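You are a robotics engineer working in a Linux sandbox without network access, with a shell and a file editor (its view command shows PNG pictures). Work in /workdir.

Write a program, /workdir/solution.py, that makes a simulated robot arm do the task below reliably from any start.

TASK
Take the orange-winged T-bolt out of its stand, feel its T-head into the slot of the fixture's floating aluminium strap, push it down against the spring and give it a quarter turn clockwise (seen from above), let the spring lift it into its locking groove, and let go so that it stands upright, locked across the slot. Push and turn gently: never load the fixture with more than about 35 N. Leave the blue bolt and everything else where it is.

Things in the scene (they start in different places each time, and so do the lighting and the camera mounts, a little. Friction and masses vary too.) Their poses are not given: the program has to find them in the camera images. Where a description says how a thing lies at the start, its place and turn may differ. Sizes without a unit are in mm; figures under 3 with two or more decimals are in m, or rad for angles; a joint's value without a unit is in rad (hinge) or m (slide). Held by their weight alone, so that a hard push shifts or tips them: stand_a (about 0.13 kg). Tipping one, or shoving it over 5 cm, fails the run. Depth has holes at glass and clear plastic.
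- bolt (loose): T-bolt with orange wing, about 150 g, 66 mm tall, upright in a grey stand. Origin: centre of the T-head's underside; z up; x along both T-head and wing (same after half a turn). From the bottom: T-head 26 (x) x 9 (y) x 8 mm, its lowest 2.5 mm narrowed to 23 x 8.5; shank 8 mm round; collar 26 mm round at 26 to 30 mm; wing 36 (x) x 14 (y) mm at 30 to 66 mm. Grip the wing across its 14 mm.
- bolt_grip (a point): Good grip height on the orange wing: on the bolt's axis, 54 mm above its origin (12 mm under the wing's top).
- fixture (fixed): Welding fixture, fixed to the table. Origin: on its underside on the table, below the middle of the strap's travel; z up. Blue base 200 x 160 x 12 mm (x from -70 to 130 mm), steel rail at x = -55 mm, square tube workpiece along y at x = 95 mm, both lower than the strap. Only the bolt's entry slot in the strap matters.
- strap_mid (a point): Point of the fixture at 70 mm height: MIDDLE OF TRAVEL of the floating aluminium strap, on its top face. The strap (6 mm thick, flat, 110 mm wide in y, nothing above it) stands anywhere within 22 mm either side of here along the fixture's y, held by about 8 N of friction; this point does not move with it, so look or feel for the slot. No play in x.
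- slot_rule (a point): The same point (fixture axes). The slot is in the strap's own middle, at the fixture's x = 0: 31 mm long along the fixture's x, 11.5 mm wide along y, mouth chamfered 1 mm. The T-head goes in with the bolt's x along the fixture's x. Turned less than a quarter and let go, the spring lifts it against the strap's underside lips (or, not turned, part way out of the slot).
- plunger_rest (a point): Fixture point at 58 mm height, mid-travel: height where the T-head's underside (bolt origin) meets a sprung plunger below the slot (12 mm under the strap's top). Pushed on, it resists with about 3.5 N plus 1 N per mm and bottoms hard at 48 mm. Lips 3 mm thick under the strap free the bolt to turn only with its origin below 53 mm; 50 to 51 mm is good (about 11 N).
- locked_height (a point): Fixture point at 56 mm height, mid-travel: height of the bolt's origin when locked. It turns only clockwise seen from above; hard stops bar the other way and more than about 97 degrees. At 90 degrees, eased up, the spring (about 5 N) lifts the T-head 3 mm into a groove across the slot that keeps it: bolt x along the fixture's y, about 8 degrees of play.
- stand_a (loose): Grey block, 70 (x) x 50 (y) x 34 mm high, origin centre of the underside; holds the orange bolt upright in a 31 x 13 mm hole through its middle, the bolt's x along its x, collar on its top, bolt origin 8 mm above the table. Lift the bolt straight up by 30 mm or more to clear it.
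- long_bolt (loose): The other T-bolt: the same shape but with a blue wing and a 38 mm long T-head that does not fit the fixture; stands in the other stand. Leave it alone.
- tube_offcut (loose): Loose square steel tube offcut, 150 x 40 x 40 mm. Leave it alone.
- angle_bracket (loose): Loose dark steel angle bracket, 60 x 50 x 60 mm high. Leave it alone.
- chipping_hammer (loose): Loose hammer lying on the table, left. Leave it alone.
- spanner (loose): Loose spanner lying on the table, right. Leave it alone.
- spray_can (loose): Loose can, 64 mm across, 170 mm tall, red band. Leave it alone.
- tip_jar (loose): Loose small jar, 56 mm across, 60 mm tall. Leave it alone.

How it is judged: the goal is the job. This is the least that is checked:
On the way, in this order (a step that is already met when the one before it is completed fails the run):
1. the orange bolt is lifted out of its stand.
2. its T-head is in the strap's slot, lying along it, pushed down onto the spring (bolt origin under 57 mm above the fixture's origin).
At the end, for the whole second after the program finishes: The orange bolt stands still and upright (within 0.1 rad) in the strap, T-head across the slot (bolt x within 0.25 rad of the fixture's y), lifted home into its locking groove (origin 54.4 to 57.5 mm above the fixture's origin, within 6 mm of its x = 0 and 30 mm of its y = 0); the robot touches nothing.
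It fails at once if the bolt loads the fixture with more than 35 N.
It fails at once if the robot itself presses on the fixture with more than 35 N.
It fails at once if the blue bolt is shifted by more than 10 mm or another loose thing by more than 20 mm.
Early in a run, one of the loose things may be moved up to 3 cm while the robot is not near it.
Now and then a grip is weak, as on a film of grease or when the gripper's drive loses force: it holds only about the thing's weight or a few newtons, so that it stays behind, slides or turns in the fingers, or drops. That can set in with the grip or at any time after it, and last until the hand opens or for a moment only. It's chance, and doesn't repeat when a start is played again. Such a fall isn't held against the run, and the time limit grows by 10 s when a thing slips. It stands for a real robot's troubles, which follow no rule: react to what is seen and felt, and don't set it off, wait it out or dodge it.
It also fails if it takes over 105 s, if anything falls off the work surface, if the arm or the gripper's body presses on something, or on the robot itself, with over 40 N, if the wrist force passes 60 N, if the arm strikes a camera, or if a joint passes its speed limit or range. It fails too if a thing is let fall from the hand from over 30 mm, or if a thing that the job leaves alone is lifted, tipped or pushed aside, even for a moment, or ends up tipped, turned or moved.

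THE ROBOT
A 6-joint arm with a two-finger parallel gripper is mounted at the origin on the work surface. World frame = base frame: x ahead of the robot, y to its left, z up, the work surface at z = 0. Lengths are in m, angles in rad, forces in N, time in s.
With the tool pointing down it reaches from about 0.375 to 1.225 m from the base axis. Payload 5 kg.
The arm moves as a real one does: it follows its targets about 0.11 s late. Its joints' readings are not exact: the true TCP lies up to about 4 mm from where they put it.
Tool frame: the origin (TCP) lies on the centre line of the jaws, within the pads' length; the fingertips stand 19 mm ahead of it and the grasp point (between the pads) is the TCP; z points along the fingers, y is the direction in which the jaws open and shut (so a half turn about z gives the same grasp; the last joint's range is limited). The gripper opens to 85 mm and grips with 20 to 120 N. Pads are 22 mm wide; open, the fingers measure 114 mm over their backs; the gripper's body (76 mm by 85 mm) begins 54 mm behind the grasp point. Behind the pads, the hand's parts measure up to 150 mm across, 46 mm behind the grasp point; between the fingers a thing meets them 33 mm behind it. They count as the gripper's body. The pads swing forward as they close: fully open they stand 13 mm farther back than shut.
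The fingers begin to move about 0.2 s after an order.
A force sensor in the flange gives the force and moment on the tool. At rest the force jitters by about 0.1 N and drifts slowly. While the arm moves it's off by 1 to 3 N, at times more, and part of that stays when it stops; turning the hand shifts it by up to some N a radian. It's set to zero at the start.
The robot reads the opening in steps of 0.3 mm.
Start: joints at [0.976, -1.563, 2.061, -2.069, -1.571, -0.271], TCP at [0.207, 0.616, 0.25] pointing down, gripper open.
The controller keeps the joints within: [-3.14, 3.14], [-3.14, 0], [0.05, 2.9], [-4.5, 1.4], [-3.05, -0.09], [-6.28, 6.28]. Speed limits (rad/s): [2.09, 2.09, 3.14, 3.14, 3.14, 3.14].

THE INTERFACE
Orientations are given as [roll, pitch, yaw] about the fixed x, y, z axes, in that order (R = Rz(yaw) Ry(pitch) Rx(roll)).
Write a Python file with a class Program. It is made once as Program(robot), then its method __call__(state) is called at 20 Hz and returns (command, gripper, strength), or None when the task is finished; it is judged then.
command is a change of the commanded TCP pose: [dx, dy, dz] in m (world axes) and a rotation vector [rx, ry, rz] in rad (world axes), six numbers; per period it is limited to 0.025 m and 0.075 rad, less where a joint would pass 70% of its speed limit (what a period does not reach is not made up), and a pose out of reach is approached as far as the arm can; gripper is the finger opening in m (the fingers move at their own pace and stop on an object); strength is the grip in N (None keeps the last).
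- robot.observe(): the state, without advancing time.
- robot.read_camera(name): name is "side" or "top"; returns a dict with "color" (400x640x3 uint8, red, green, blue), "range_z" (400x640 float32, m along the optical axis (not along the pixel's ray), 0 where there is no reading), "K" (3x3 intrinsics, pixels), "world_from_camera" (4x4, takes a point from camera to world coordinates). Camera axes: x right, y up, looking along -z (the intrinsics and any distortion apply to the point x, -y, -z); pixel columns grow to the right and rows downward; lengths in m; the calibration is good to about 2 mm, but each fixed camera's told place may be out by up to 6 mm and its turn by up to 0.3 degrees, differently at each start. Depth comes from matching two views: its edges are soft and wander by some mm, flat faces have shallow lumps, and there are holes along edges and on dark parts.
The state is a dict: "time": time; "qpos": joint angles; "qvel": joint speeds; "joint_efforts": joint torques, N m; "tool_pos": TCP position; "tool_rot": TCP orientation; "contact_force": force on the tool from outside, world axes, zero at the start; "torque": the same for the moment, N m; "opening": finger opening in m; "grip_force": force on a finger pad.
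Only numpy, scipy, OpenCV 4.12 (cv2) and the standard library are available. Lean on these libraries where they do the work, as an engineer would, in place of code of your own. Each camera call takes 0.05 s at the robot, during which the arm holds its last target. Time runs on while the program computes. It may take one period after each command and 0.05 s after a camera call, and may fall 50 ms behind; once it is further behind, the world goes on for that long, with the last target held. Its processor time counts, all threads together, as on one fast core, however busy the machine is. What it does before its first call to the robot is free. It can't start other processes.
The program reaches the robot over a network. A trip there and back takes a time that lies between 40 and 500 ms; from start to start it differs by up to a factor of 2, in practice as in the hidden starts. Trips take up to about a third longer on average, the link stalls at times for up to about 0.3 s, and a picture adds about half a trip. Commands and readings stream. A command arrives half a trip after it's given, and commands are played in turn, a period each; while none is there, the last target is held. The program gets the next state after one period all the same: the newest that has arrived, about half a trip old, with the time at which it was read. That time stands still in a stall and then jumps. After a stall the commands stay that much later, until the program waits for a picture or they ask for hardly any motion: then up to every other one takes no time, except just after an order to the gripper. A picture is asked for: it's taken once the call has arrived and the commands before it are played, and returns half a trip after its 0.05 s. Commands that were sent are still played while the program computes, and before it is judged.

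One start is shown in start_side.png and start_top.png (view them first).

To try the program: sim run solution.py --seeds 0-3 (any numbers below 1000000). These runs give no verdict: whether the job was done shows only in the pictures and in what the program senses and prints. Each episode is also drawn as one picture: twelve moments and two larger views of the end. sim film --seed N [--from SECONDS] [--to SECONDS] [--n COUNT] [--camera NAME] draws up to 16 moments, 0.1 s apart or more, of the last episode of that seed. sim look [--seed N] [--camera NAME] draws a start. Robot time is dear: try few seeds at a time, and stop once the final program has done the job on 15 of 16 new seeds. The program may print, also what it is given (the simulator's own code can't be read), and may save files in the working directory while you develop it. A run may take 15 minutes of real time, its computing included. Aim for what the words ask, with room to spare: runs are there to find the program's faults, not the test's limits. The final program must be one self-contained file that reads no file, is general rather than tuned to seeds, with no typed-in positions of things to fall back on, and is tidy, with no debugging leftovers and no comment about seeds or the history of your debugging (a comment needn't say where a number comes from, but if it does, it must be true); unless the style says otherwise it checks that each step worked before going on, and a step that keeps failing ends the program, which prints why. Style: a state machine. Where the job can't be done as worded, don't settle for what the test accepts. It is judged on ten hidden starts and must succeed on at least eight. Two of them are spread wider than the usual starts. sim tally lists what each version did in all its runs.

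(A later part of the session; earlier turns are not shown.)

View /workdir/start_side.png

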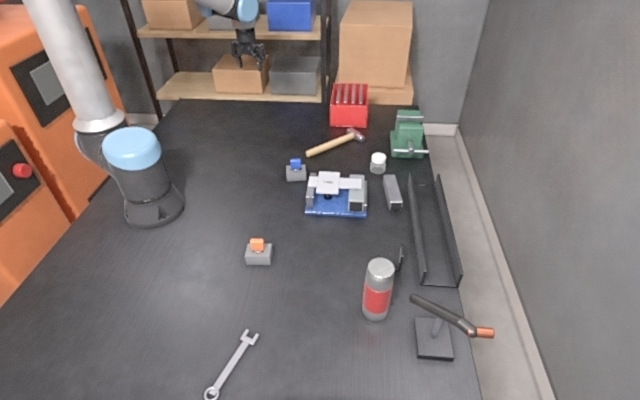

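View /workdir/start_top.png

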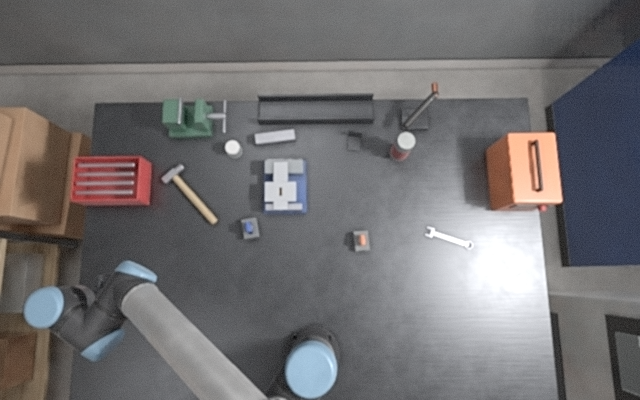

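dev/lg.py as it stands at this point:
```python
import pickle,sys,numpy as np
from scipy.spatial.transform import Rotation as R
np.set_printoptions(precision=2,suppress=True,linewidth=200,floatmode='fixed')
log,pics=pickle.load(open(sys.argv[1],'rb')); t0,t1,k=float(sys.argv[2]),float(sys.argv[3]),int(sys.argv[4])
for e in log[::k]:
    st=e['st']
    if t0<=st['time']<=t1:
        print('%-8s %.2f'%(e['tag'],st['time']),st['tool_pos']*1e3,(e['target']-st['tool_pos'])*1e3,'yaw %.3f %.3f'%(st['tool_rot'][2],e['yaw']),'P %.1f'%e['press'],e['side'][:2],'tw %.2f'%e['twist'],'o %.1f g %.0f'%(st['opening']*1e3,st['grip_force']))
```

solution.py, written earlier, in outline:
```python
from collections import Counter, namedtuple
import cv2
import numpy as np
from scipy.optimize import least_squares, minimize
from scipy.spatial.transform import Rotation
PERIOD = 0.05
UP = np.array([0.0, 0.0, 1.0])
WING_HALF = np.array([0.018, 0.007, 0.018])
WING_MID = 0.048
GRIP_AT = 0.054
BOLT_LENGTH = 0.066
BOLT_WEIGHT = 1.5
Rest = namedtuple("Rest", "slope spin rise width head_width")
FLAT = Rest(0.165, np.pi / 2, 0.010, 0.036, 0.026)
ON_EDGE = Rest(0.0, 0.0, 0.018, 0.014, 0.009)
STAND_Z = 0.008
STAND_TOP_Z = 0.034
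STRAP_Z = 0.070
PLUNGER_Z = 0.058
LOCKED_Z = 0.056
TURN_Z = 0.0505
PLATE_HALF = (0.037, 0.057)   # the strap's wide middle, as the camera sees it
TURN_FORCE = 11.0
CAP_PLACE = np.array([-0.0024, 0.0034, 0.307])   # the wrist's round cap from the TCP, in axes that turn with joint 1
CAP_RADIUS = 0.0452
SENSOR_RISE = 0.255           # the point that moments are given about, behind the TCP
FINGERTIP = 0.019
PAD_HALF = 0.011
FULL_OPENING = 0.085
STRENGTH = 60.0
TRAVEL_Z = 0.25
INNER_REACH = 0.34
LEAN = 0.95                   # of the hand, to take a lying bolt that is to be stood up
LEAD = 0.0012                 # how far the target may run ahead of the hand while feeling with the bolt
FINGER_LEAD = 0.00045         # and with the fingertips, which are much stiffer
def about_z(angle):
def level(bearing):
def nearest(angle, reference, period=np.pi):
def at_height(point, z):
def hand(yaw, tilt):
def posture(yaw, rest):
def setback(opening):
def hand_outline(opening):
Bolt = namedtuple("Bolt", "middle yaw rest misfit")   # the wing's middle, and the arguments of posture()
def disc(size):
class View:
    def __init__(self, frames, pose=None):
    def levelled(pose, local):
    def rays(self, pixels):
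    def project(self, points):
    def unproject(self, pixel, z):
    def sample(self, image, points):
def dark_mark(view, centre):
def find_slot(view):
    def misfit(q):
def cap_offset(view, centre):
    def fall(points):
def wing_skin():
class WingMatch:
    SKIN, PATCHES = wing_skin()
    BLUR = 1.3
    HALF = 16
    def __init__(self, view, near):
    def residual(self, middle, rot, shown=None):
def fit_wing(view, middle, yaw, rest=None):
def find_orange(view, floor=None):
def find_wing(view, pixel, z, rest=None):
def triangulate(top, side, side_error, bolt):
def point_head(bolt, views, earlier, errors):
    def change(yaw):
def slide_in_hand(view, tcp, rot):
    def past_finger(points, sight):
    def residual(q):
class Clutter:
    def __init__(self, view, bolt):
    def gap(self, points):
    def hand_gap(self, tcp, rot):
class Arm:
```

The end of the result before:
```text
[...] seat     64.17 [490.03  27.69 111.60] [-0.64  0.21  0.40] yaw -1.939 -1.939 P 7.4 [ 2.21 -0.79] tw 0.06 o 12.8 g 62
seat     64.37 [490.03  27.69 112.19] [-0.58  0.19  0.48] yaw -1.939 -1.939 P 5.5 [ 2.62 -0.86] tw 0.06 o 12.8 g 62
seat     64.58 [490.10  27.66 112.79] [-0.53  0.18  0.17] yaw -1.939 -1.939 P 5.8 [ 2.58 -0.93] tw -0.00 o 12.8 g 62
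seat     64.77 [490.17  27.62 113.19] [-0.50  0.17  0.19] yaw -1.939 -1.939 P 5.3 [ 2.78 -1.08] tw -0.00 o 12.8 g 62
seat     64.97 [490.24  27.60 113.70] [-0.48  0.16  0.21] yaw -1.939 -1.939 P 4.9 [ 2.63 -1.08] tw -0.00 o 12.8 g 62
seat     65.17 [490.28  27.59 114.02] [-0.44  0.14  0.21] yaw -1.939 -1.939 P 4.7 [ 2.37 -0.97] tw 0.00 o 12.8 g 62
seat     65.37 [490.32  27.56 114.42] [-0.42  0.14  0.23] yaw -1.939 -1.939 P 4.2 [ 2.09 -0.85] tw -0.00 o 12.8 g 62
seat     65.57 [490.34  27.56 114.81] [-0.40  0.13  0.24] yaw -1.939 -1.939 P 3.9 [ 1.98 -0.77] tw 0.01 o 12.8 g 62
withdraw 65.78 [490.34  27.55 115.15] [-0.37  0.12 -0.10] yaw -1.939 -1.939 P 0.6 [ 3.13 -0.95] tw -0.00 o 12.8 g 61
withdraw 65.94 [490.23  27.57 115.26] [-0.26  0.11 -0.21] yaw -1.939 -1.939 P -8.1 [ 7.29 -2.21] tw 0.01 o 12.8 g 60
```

```bash
cd /workdir && python dev/lg.py data/run_268102.pkl 5.4 10.6 2; echo; python dev/lg.py data/run_284821.pkl 5.8 9 3
```

```bash
cd /workdir && cat > dev/v20.py <<'E'
import pickle,sys,numpy as np,cv2
sys.path.insert(0,'.')
import solution as S
np.set_printoptions(precision=1,suppress=True)
for f in sys.argv[1:]:
    log,pics=pickle.load(open(f,'rb'))
    top=S.View([p[2] for p in pics[:2]]); side=S.View([pics[2][2]])
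    slot,yaw=S.find_slot(top); print(f,'slot',slot*1e3,yaw)
    px,z=S.find_orange(top); b=S.find_wing(top,px,0.056); print('bolt',b.middle*1e3,b.yaw,b.misfit,'z',z)
    for tag,n,c,st in pics[3:]:
        if n=='top' and tag!='survey':
            v=S.View([c],top.pose); o=S.cap_offset(v,st['tool_pos']+S.about_z(st['qpos'][0]).apply(S.CAP_PLACE))
            print(tag,st['time'],None if o is None else o*1e3)
        if n=='top' and tag=='survey':
            v=S.View([c]); px,z=S.find_orange(v); b=S.find_wing(v,px,0.106); print('  survey',b.middle*1e3,b.yaw,z)
E
python dev/v20.py data/run_268102.pkl data/run_284821.pkl
```

```text
grasp    5.45 [375.60 236.08  65.90] [ 0.06  0.02 -3.90] yaw -0.122 -0.121 P -0.1 [-0.05  0.02] tw 0.00 o 40.0 g 0
grasp    5.56 [375.56 236.07  62.78] [ 0.09  0.03 -0.78] yaw -0.122 -0.121 P -0.2 [-0.06  0.01] tw 0.00 o 40.0 g 0
grasp    5.66 [375.61 236.09  62.10] [ 0.05  0.02 -0.10] yaw -0.122 -0.121 P 0.4 [-0.05  0.01] tw 0.00 o 40.0 g 0
grasp    5.77 [375.65 236.10  62.01] [ 0.01  0.00 -0.01] yaw -0.122 -0.121 P 0.2 [-0.04  0.03] tw 0.01 o 40.0 g 0
grasp    5.86 [375.66 236.10  62.01] [-0.01 -0.00 -0.01] yaw -0.122 -0.121 P 0.2 [ 0.01 -0.00] tw 0.00 o 40.0 g 0
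grasp    5.96 [375.67 236.10  62.01] [-0.01 -0.00 -0.01] yaw -0.122 -0.121 P 0.4 [ 0.01 -0.00] tw -0.00 o 40.0 g 0
grasp    6.03 [375.67 236.10  62.01] [-0.01  0.00 -0.01] yaw -0.122 -0.121 P 0.0 [-0.00  0.02] tw 0.00 o 40.0 g 0
grasp    6.14 [375.67 236.10  62.01] [-0.01 -0.00 -0.01] yaw -0.122 -0.121 P 0.5 [-0.01 -0.03] tw -0.00 o 40.0 g 0
grasp    6.26 [375.67 236.10  62.01] [-0.02 -0.00 -0.01] yaw -0.122 -0.121 P 0.1 [ 0.01 -0.01] tw -0.00 o 37.5 g 0
grasp    6.34 [375.67 236.10  62.01] [-0.02 -0.00 -0.01] yaw -0.122 -0.121 P -0.1 [ 0.04 -0.01] tw -0.01 o 25.6 g 0
grasp    6.46 [375.83 236.14  62.14] [-0.17 -0.04 -0.14] yaw -0.121 -0.121 P 2.2 [-0.68  0.22] tw -0.00 o 13.1 g 59
grasp    6.56 [375.82 236.14  62.13] [-0.16 -0.03 -0.13] yaw -0.122 -0.121 P 2.6 [-0.30  0.25] tw 0.00 o 13.1 g 59
grasp    6.62 [375.81 236.14  62.12] [-0.16 -0.04 -0.12] yaw -0.121 -0.121 P 2.8 [-0.28  0.22] tw 0.00 o 13.1 g 59
lift     6.76 [375.82 236.14  62.13] [-0.16 -0.03  2.21] yaw -0.122 -0.121 P 2.9 [-0.27  0.24] tw 0.00 o 13.1 g 59
lift     6.85 [375.82 236.14  62.13] [-0.17 -0.04  7.37] yaw -0.122 -0.121 P 2.6 [-0.29  0.25] tw -0.00 o 13.1 g 59
lift     6.96 [375.75 236.12  62.20] [-0.09 -0.02 12.46] yaw -0.122 -0.121 P -1.4 [0.06 0.02] tw 0.00 o 13.1 g 58
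lift     7.05 [375.48 236.06  63.53] [ 0.17  0.04 13.47] yaw -0.122 -0.121 P -2.4 [0.02 0.01] tw -0.00 o 13.1 g 58
lift     7.15 [375.47 236.06  67.59] [0.18 0.04 9.41] yaw -0.122 -0.121 P -2.2 [0.06 0.02] tw 0.00 o 13.1 g 58
lift     7.24 [375.57 236.08  72.20] [0.09 0.02 4.80] yaw -0.122 -0.121 P -2.1 [0.06 0.03] tw -0.00 o 13.1 g 58
lift     7.34 [375.66 236.12  75.75] [-0.01 -0.02  5.80] yaw -0.121 -0.121 P -2.2 [0.06 0.02] tw -0.00 o 13.1 g 58
lift     7.44 [375.64 236.11  76.78] [ 0.02 -0.00 16.47] yaw -0.121 -0.121 P -2.4 [0.05 0.06] tw -0.00 o 13.1 g 58
lift     7.56 [375.52 236.08  77.21] [ 0.13  0.02 32.07] yaw -0.122 -0.121 P -2.8 [0.11 0.07] tw -0.00 o 13.1 g 58
lift     7.66 [375.34 236.03  81.08] [ 0.31  0.07 45.65] yaw -0.122 -0.121 P -3.7 [0.06 0.06] tw 0.01 o 13.1 g 58
lift     7.76 [375.38 236.03  91.16] [ 0.28  0.07 51.58] yaw -0.122 -0.121 P -3.8 [0.09 0.04] tw -0.00 o 13.1 g 58
lift     7.86 [375.54 236.07 105.99] [ 0.11  0.03 48.47] yaw -0.122 -0.121 P -2.1 [0.04 0.03] tw -0.00 o 13.1 g 58
lift     7.93 [375.67 236.10 118.61] [-0.02  0.00 40.39] yaw -0.122 -0.121 P -2.6 [0.07 0.04] tw 0.00 o 13.1 g 58
lift     8.05 [375.81 236.14 137.71] [-0.15 -0.04 21.29] yaw -0.121 -0.121 P -1.1 [0.05 0.03] tw -0.00 o 13.1 g 58
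carry    8.16 [375.87 236.16 151.34] [ 3.90 -4.37  7.66] yaw -0.121 -0.128 P -0.1 [0.05 0.03] tw -0.00 o 13.1 g 58
carry    8.24 [375.89 236.16 156.91] [ 14.86 -16.49   2.09] yaw -0.121 -0.145 P -0.9 [0.07 0.02] tw 0.00 o 13.1 g 58
carry    8.33 [375.82 236.04 158.64] [ 30.53 -35.25   0.36] yaw -0.122 -0.170 P -2.0 [-0.11  0.18] tw 0.00 o 13.1 g 58
carry    8.45 [378.95 232.50 158.85] [ 45.26 -56.28   0.15] yaw -0.127 -0.202 P -3.0 [-0.48  0.53] tw -0.00 o 13.9 g 18
carry    8.55 [388.00 222.58 158.86] [ 54.15 -75.16   0.14] yaw -0.141 -0.236 P -0.8 [-0.37  0.54] tw -0.00 o 12.8 g 64
carry    8.65 [402.17 205.88 158.91] [ 56.23 -89.52   0.09] yaw -0.164 -0.271 P -0.9 [-0.21  0.49] tw -0.01 o 12.8 g 64
carry    8.76 [420.76 181.08 158.94] [ 50.96 -95.55   0.06] yaw -0.195 -0.304 P -1.4 [-0.02  0.41] tw -0.00 o 12.8 g 64
carry    8.86 [438.58 153.43 158.96] [ 42.98 -95.62   0.04] yaw -0.229 -0.333 P -3.1 [0.16 0.25] tw -0.00 o 12.8 g 64
carry    8.96 [455.08 123.11 158.98] [ 32.82 -86.79   0.02] yaw -0.264 -0.355 P -0.8 [0.28 0.04] tw -0.01 o 12.8 g 64
carry    9.06 [468.55  93.45 158.99] [ 22.46 -69.30   0.01] yaw -0.296 -0.367 P -3.7 [ 0.24 -0.02] tw 0.00 o 12.8 g 64
carry    9.15 [477.99  68.44 158.95] [ 13.41 -45.94   0.05] yaw -0.322 -0.368 P -1.1 [ 0.26 -0.22] tw -0.00 o 12.8 g 64
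carry    9.24 [484.95  46.77 158.96] [  6.45 -24.27   0.04] yaw -0.344 -0.368 P -0.9 [ 0.30 -0.59] tw 0.00 o 12.8 g 64
carry    9.36 [489.88  28.80 159.00] [ 1.52 -6.30  0.00] yaw -0.362 -0.368 P -1.9 [ 0.27 -0.78] tw -0.01 o 12.8 g 64
carry    9.46 [491.11  23.59 158.92] [ 0.29 -1.10  0.08] yaw -0.368 -0.368 P -1.9 [ 0.13 -0.27] tw -0.00 o 12.8 g 64
carry    10.11 [491.31  22.54 158.90] [ 0.12  0.29 -2.12] yaw -0.368 -0.368 P -1.7 [0.06 0.03] tw -0.00 o 12.8 g 64
carry    10.21 [491.31  22.53 158.90] [ 0.18  1.11 -7.58] yaw -0.368 -0.368 P -1.9 [0.06 0.05] tw 0.00 o 12.8 g 64
carry    10.31 [491.36  22.63 158.56] [  0.20   2.02 -14.06] yaw -0.368 -0.368 P -0.6 [0.01 0.02] tw -0.00 o 12.8 g 64
carry    10.41 [491.47  22.97 155.97] [  0.16   2.64 -17.84] yaw -0.368 -0.368 P -1.3 [0.05 0.01] tw 0.01 o 12.8 g 64
carry    10.49 [491.48  23.55 151.96] [  0.20   2.66 -17.89] yaw -0.368 -0.368 P -1.2 [0.12 0.04] tw 0.01 o 12.8 g 64
carry    10.60 [491.52  24.37 146.46] [  0.17   1.93 -12.99] yaw -0.368 -0.368 P -1.5 [0.03 0.01] tw 0.02 o 12.8 g 64

grasp    5.81 [430.92 299.46  64.29] [ 0.08  0.04 -2.29] yaw -0.103 -0.103 P 0.4 [ 0.18 -0.13] tw 0.09 o 40.0 g 0
grasp    5.94 [430.92 299.46  62.17] [ 0.08  0.03 -0.17] yaw -0.103 -0.103 P 1.0 [ 0.17 -0.17] tw 0.09 o 40.0 g 0
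grasp    6.12 [431.00 299.50  62.00] [0.00 0.00 0.00] yaw -0.103 -0.103 P 0.9 [ 0.18 -0.13] tw 0.10 o 40.0 g 0
grasp    6.27 [431.00 299.50  62.00] [ 0.00 -0.00  0.00] yaw -0.103 -0.103 P 0.3 [ 0.00 -0.01] tw -0.00 o 40.0 g 0
grasp    6.39 [431.00 299.50  62.00] [-0.00 -0.00 -0.00] yaw -0.103 -0.103 P 0.2 [ 0.00 -0.00] tw -0.00 o 40.0 g 0
grasp    6.56 [431.00 299.50  62.00] [-0.00  0.00 -0.00] yaw -0.103 -0.103 P -0.4 [-0.01  0.00] tw -0.01 o 40.0 g 0
grasp    6.72 [431.06 299.56  62.05] [-0.06 -0.06 -0.05] yaw -0.103 -0.103 P 1.0 [-0.02  1.21] tw -0.00 o 19.3 g 0
grasp    6.86 [431.19 299.56  62.17] [-0.19 -0.06 -0.17] yaw -0.103 -0.103 P 2.5 [-0.20  0.04] tw 0.00 o 13.1 g 59
lift     6.99 [431.18 299.56  62.16] [-0.18 -0.06  0.49] yaw -0.103 -0.103 P 2.7 [-0.17  0.05] tw -0.00 o 13.1 g 59
lift     7.17 [431.19 299.56  62.16] [-0.19 -0.06  7.34] yaw -0.103 -0.103 P 2.6 [-0.18  0.04] tw 0.00 o 13.1 g 59
lift     7.31 [430.90 299.47  62.47] [ 0.10  0.03 13.89] yaw -0.103 -0.103 P -2.9 [-0.05 -0.00] tw -0.00 o 13.1 g 58
lift     7.47 [430.79 299.44  67.97] [0.21 0.06 9.03] yaw -0.103 -0.103 P -3.3 [0.06 0.03] tw -0.00 o 13.1 g 58
lift     7.61 [430.94 299.49  74.57] [0.06 0.01 3.62] yaw -0.103 -0.103 P -2.2 [0.13 0.00] tw -0.00 o 13.1 g 58
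lift     7.77 [430.95 299.49  76.80] [ 0.05  0.01 16.46] yaw -0.103 -0.103 P -2.8 [0.12 0.02] tw -0.01 o 13.1 g 58
lift     7.92 [430.76 299.43  78.07] [ 0.24  0.07 39.93] yaw -0.103 -0.103 P -3.7 [0.14 0.29] tw -0.01 o 13.1 g 58
lift     8.06 [430.66 299.39  89.03] [ 0.34  0.11 53.71] yaw -0.103 -0.103 P -3.5 [0.10 0.01] tw -0.01 o 13.1 g 58
lift     8.22 [430.90 299.46 112.89] [ 0.10  0.04 44.91] yaw -0.103 -0.103 P -4.3 [0.15 0.01] tw -0.01 o 13.1 g 58
lift     8.34 [431.06 299.52 133.83] [-0.06 -0.02 25.17] yaw -0.103 -0.103 P -3.0 [0.10 0.04] tw -0.01 o 13.1 g 58
carry    8.50 [431.18 299.57 153.51] [ 6.96 -6.53  5.49] yaw -0.103 -0.101 P -2.8 [0.09 0.00] tw 0.00 o 13.1 g 58
carry    8.67 [431.16 299.38 158.71] [ 25.72 -24.51   0.29] yaw -0.103 -0.095 P -3.1 [-0.07  0.15] tw -0.01 o 13.1 g 58
carry    8.82 [436.63 294.23 158.85] [ 46.21 -47.84   0.15] yaw -0.101 -0.086 P -2.9 [-0.36  0.42] tw -0.02 o 13.1 g 58
carry    8.96 [451.20 280.37 158.87] [ 60.32 -71.07   0.13] yaw -0.096 -0.075 P -3.6 [-0.34  0.48] tw -0.01 o 13.1 g 58
```

```text
data/run_268102.pkl slot [489.1  22.8  70. ] -0.368360353774484
bolt [373.4 236.4  56. ] -0.12148731703200599 0.04009472665676378 z 0.06430772839108478
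approach 3.8 [-2.7  0.3  0. ]
carry 9.7917 [-3.  -4.1  0. ]
  survey [485.9  24.2 106. ] -0.4043438059866444 0.11223645313702058
  survey [486.1  24.  106. ] -0.40499090846681285 0.10916046076157893
approach 35.5333 [-2.9 -3.7  0. ]
  survey [486.8  25.7 106. ] 2.1368629910968058 0.10684626995849844
  survey [485.9  25.7 106. ] 2.136199007702701 0.10926886539456615
approach 54.05 [-2.9 -3.7  0. ]
  survey [487.8  25.1 106. ] 1.2405579908851705 0.1067043505043268
  survey [487.6  25.9 106. ] 1.239136748805402 0.10966485829102801
data/run_284821.pkl slot [594.8  30.4  70. ] -0.03244826075645142
bolt [431.  299.5  56. ] -0.10334308741326674 0.03198622140729161 z 0.06347151379106553
approach 4.1 None
carry 10.5583 [-1.2 -8.1  0. ]
  survey [593.7  32.  106. ] 1.5294776045782377 0.11321439560578661
  survey [594.   32.6 106. ] 1.5301514302515486 0.10945164522973294
```

```bash
cd /workdir && sim run solution.py --seeds 108-111
```

```text
seed 108: ran (41.47 s, 0.16 s of it while the program computed)
  peaks (forces smoothed over 0.04 s; joint_speed as a share of its limit): {'wrist_N': 14.89, 'joint_speed': 0.43}
  printed:
      0.0 s  survey
      0.6 s  approach
      6.8 s  grasp
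      8.9 s  lift
     10.3 s  carry
     13.8 s  insert
     16.7 s    the head is held up
     16.7 s  search
     22.0 s  insert
     25.4 s  push
     27.5 s  turn
     31.4 s  seat
     33.9 s  withdraw
     38.8 s  survey
    The bolt stands locked across the slot.
seed 109: ran (44.25 s, 0.13 s of it while the program computed)
  peaks (forces smoothed over 0.04 s; joint_speed as a share of its limit): {'wrist_N': 14.35, 'joint_speed': 0.28}
  printed:
      0.0 s  survey
      0.7 s  approach
      4.5 s  grasp
      6.7 s  lift
      8.0 s  carry
     10.8 s  insert
     14.4 s    the head is held up
     14.4 s  search
     16.8 s    only the head's narrow tip is in the slot
     16.8 s  centre
     22.6 s  insert
     25.9 s  push
     27.9 s  turn
     33.9 s  seat
     36.8 s  withdraw
     41.7 s  survey
    The bolt stands locked across the slot.
seed 110: ran (31.73 s, 0.07 s of it while the program computed)
  peaks (forces smoothed over 0.04 s; joint_speed as a share of its limit): {'wrist_N': 9.7, 'joint_speed': 0.32}
  printed:
      0.0 s  survey
      0.6 s  approach
      4.1 s  grasp
      6.2 s  lift
      7.5 s  carry
     10.6 s  insert
     15.9 s  push
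     18.0 s  turn
     22.1 s  seat
     24.4 s  withdraw
     29.1 s  survey
    The bolt stands locked across the slot.
seed 111: ran (45.42 s, 0.13 s of it while the program computed)
  peaks (forces smoothed over 0.04 s; joint_speed as a share of its limit): {'wrist_N': 15.94, 'joint_speed': 0.33}
  printed:
      0.0 s  survey
      0.7 s  approach
      4.7 s  grasp
      6.9 s  lift
      8.3 s  carry
     11.2 s  insert
     19.9 s    the head is held up
     19.9 s  search
     25.4 s  insert
     29.2 s  push
     31.4 s  turn
     35.6 s  seat
     38.2 s  withdraw
     42.9 s  survey
    The bolt stands locked across the slot.
seed 108 drawn, picture: /workdir/pics/film_105_108.png
seed 109 drawn, picture: /workdir/pics/film_105_109.png
seed 110 drawn, picture: /workdir/pics/film_105_110.png
seed 111 drawn, picture: /workdir/pics/film_105_111.png
4 run
```

```bash
cd /workdir && sim run solution.py --seeds 112-115
```

```text
seed 112: ran (33.01 s, 0.15 s of it while the program computed)
  peaks (forces smoothed over 0.04 s; joint_speed as a share of its limit): {'wrist_N': 9.36, 'joint_speed': 0.31}
  printed:
      0.0 s  survey
      0.6 s  approach
      4.4 s  grasp
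      6.7 s  lift
      8.0 s  carry
     10.8 s  insert
     16.1 s  push
     18.2 s  turn
     22.5 s  seat
     25.2 s  withdraw
     30.4 s  survey
    The bolt stands locked across the slot.
seed 113: ran (54.03 s, 0.27 s of it while the program computed)
  peaks (forces smoothed over 0.04 s; joint_speed as a share of its limit): {'wrist_N': 14.82, 'joint_speed': 0.33}
  printed:
      0.0 s  survey
      0.7 s  approach
      6.8 s  grasp
      9.0 s  lift
     10.3 s  carry
     14.5 s  insert
     19.8 s  push
     22.0 s  turn
     26.0 s    the bolt would not turn
     26.0 s  set_down
     28.0 s  withdraw
     32.6 s  survey
     33.8 s  approach
     38.7 s  grasp
     40.9 s  insert
     41.9 s  push
     43.6 s  turn
     43.6 s  seat
     46.8 s  withdraw
     51.4 s  survey
    The bolt stands locked across the slot.
seed 114: ran (36.07 s, 0.14 s of it while the program computed)
  peaks (forces smoothed over 0.04 s; joint_speed as a share of its limit): {'wrist_N': 9.89, 'joint_speed': 0.55}
  printed:
      0.0 s  survey
      0.8 s  approach
      5.0 s  grasp
      7.2 s  lift
      8.6 s  carry
     11.7 s  insert
     18.4 s  push
     20.8 s  turn
     25.3 s  seat
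     28.4 s  withdraw
     33.0 s  survey
    The bolt stands locked across the slot.
seed 115: ran (67.77 s, 0.18 s of it while the program computed)
  peaks (forces smoothed over 0.04 s; joint_speed as a share of its limit): {'wrist_N': 22.84, 'joint_speed': 0.35}
  printed:
      0.0 s  survey
      0.8 s  approach
      7.0 s  grasp
      9.2 s  lift
     10.5 s  carry
     13.8 s  insert
     19.8 s    the head is held up
     19.8 s  search
     21.6 s    only the head's narrow tip is in the slot
     21.6 s  centre
     31.6 s  insert
     32.9 s  push
     35.1 s  turn
     37.8 s    the bolt would not turn
     37.8 s  set_down
     37.9 s  withdraw
     42.1 s  survey
     43.8 s  approach
     49.3 s  grasp
     51.5 s  insert
     53.4 s  push
     54.5 s  turn
     57.8 s  seat
     60.8 s  withdraw
     65.3 s  survey
    The bolt stands locked across the slot.
seed 112 drawn, picture: /workdir/pics/film_109_112.png
seed 113 drawn, picture: /workdir/pics/film_109_113.png
seed 114 drawn, picture: /workdir/pics/film_109_114.png
seed 115 drawn, picture: /workdir/pics/film_109_115.png
4 run
```

View /workdir/pics/film_109_113.png

View /workdir/pics/film_109_115.png

```bash
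cd /workdir && sim run dev/run.py --seeds 113,115
```

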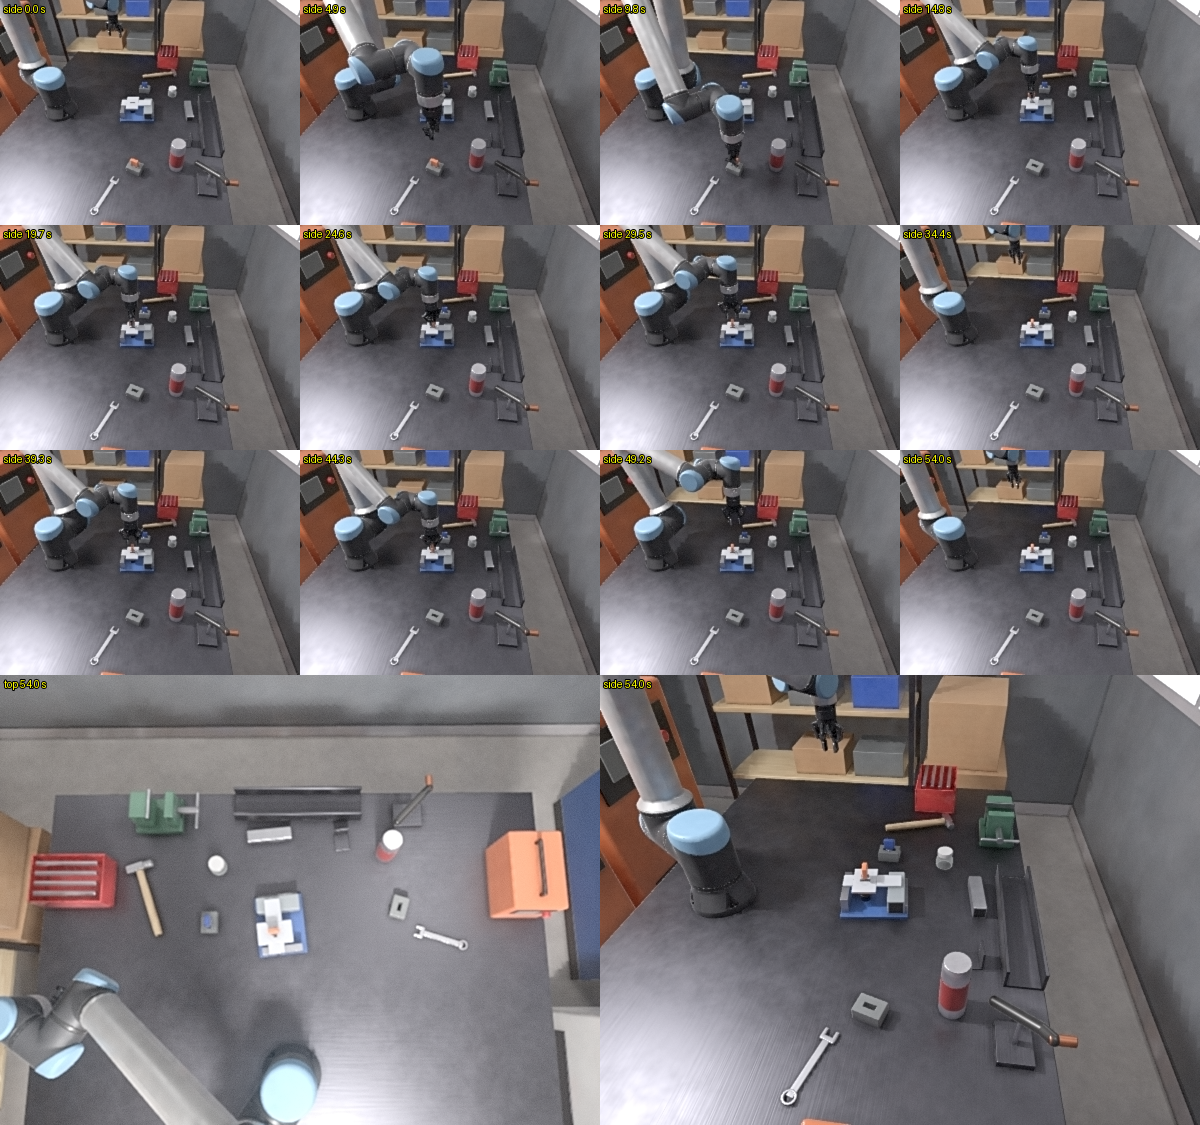

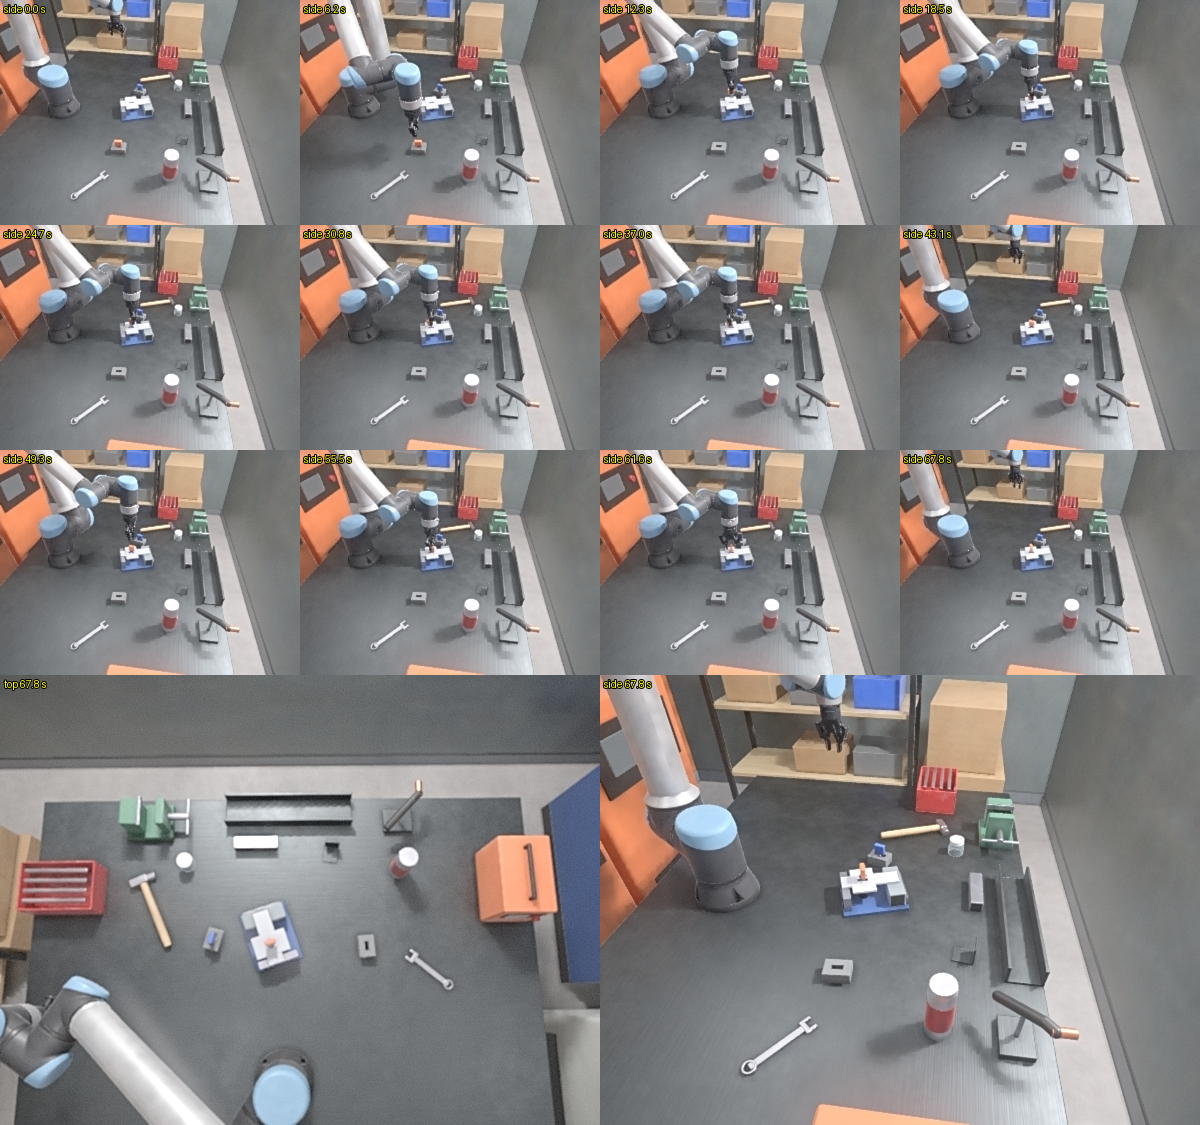

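```text
seed 113: ran (57.69 s, 0.47 s of it while the program computed)
  peaks (forces smoothed over 0.04 s; joint_speed as a share of its limit): {'wrist_N': 17.15, 'joint_speed': 0.33}
  printed:
      0.0 s  survey
      0.7 s  approach
      6.8 s  grasp
      9.1 s  lift
     10.4 s  carry
     14.5 s  insert
     19.9 s  push
     22.0 s  turn
     25.9 s    the bolt would not turn
     25.9 s  set_down
     26.9 s  withdraw
     31.6 s  survey
     32.8 s  approach
     37.7 s  grasp
     39.9 s  insert
     41.1 s  push
     41.6 s  turn
     44.2 s  seat
     50.2 s  withdraw
     54.8 s  survey
    The bolt stands locked across the slot.
    /workdir/data/run_279438.pkl
seed 115: ran (42.63 s, 0.17 s of it while the program computed)
  peaks (forces smoothed over 0.04 s; joint_speed as a share of its limit): {'wrist_N': 15.34, 'joint_speed': 0.34}
  printed:
      0.0 s  survey
      0.8 s  approach
      7.0 s  grasp
      9.2 s  lift
     10.5 s  carry
     13.8 s  insert
     17.4 s    the head is held up
     17.4 s  search
     19.3 s    only the head's narrow tip is in the slot
     19.3 s  centre
     23.3 s  insert
     26.8 s  push
     28.8 s  turn
     32.8 s  seat
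     35.5 s  withdraw
     40.0 s  survey
    The bolt stands locked across the slot.
    /workdir/data/run_274000.pkl
seed 113 drawn, picture: /workdir/pics/film_111_113.png
seed 115 drawn, picture: /workdir/pics/film_111_115.png
2 run
```

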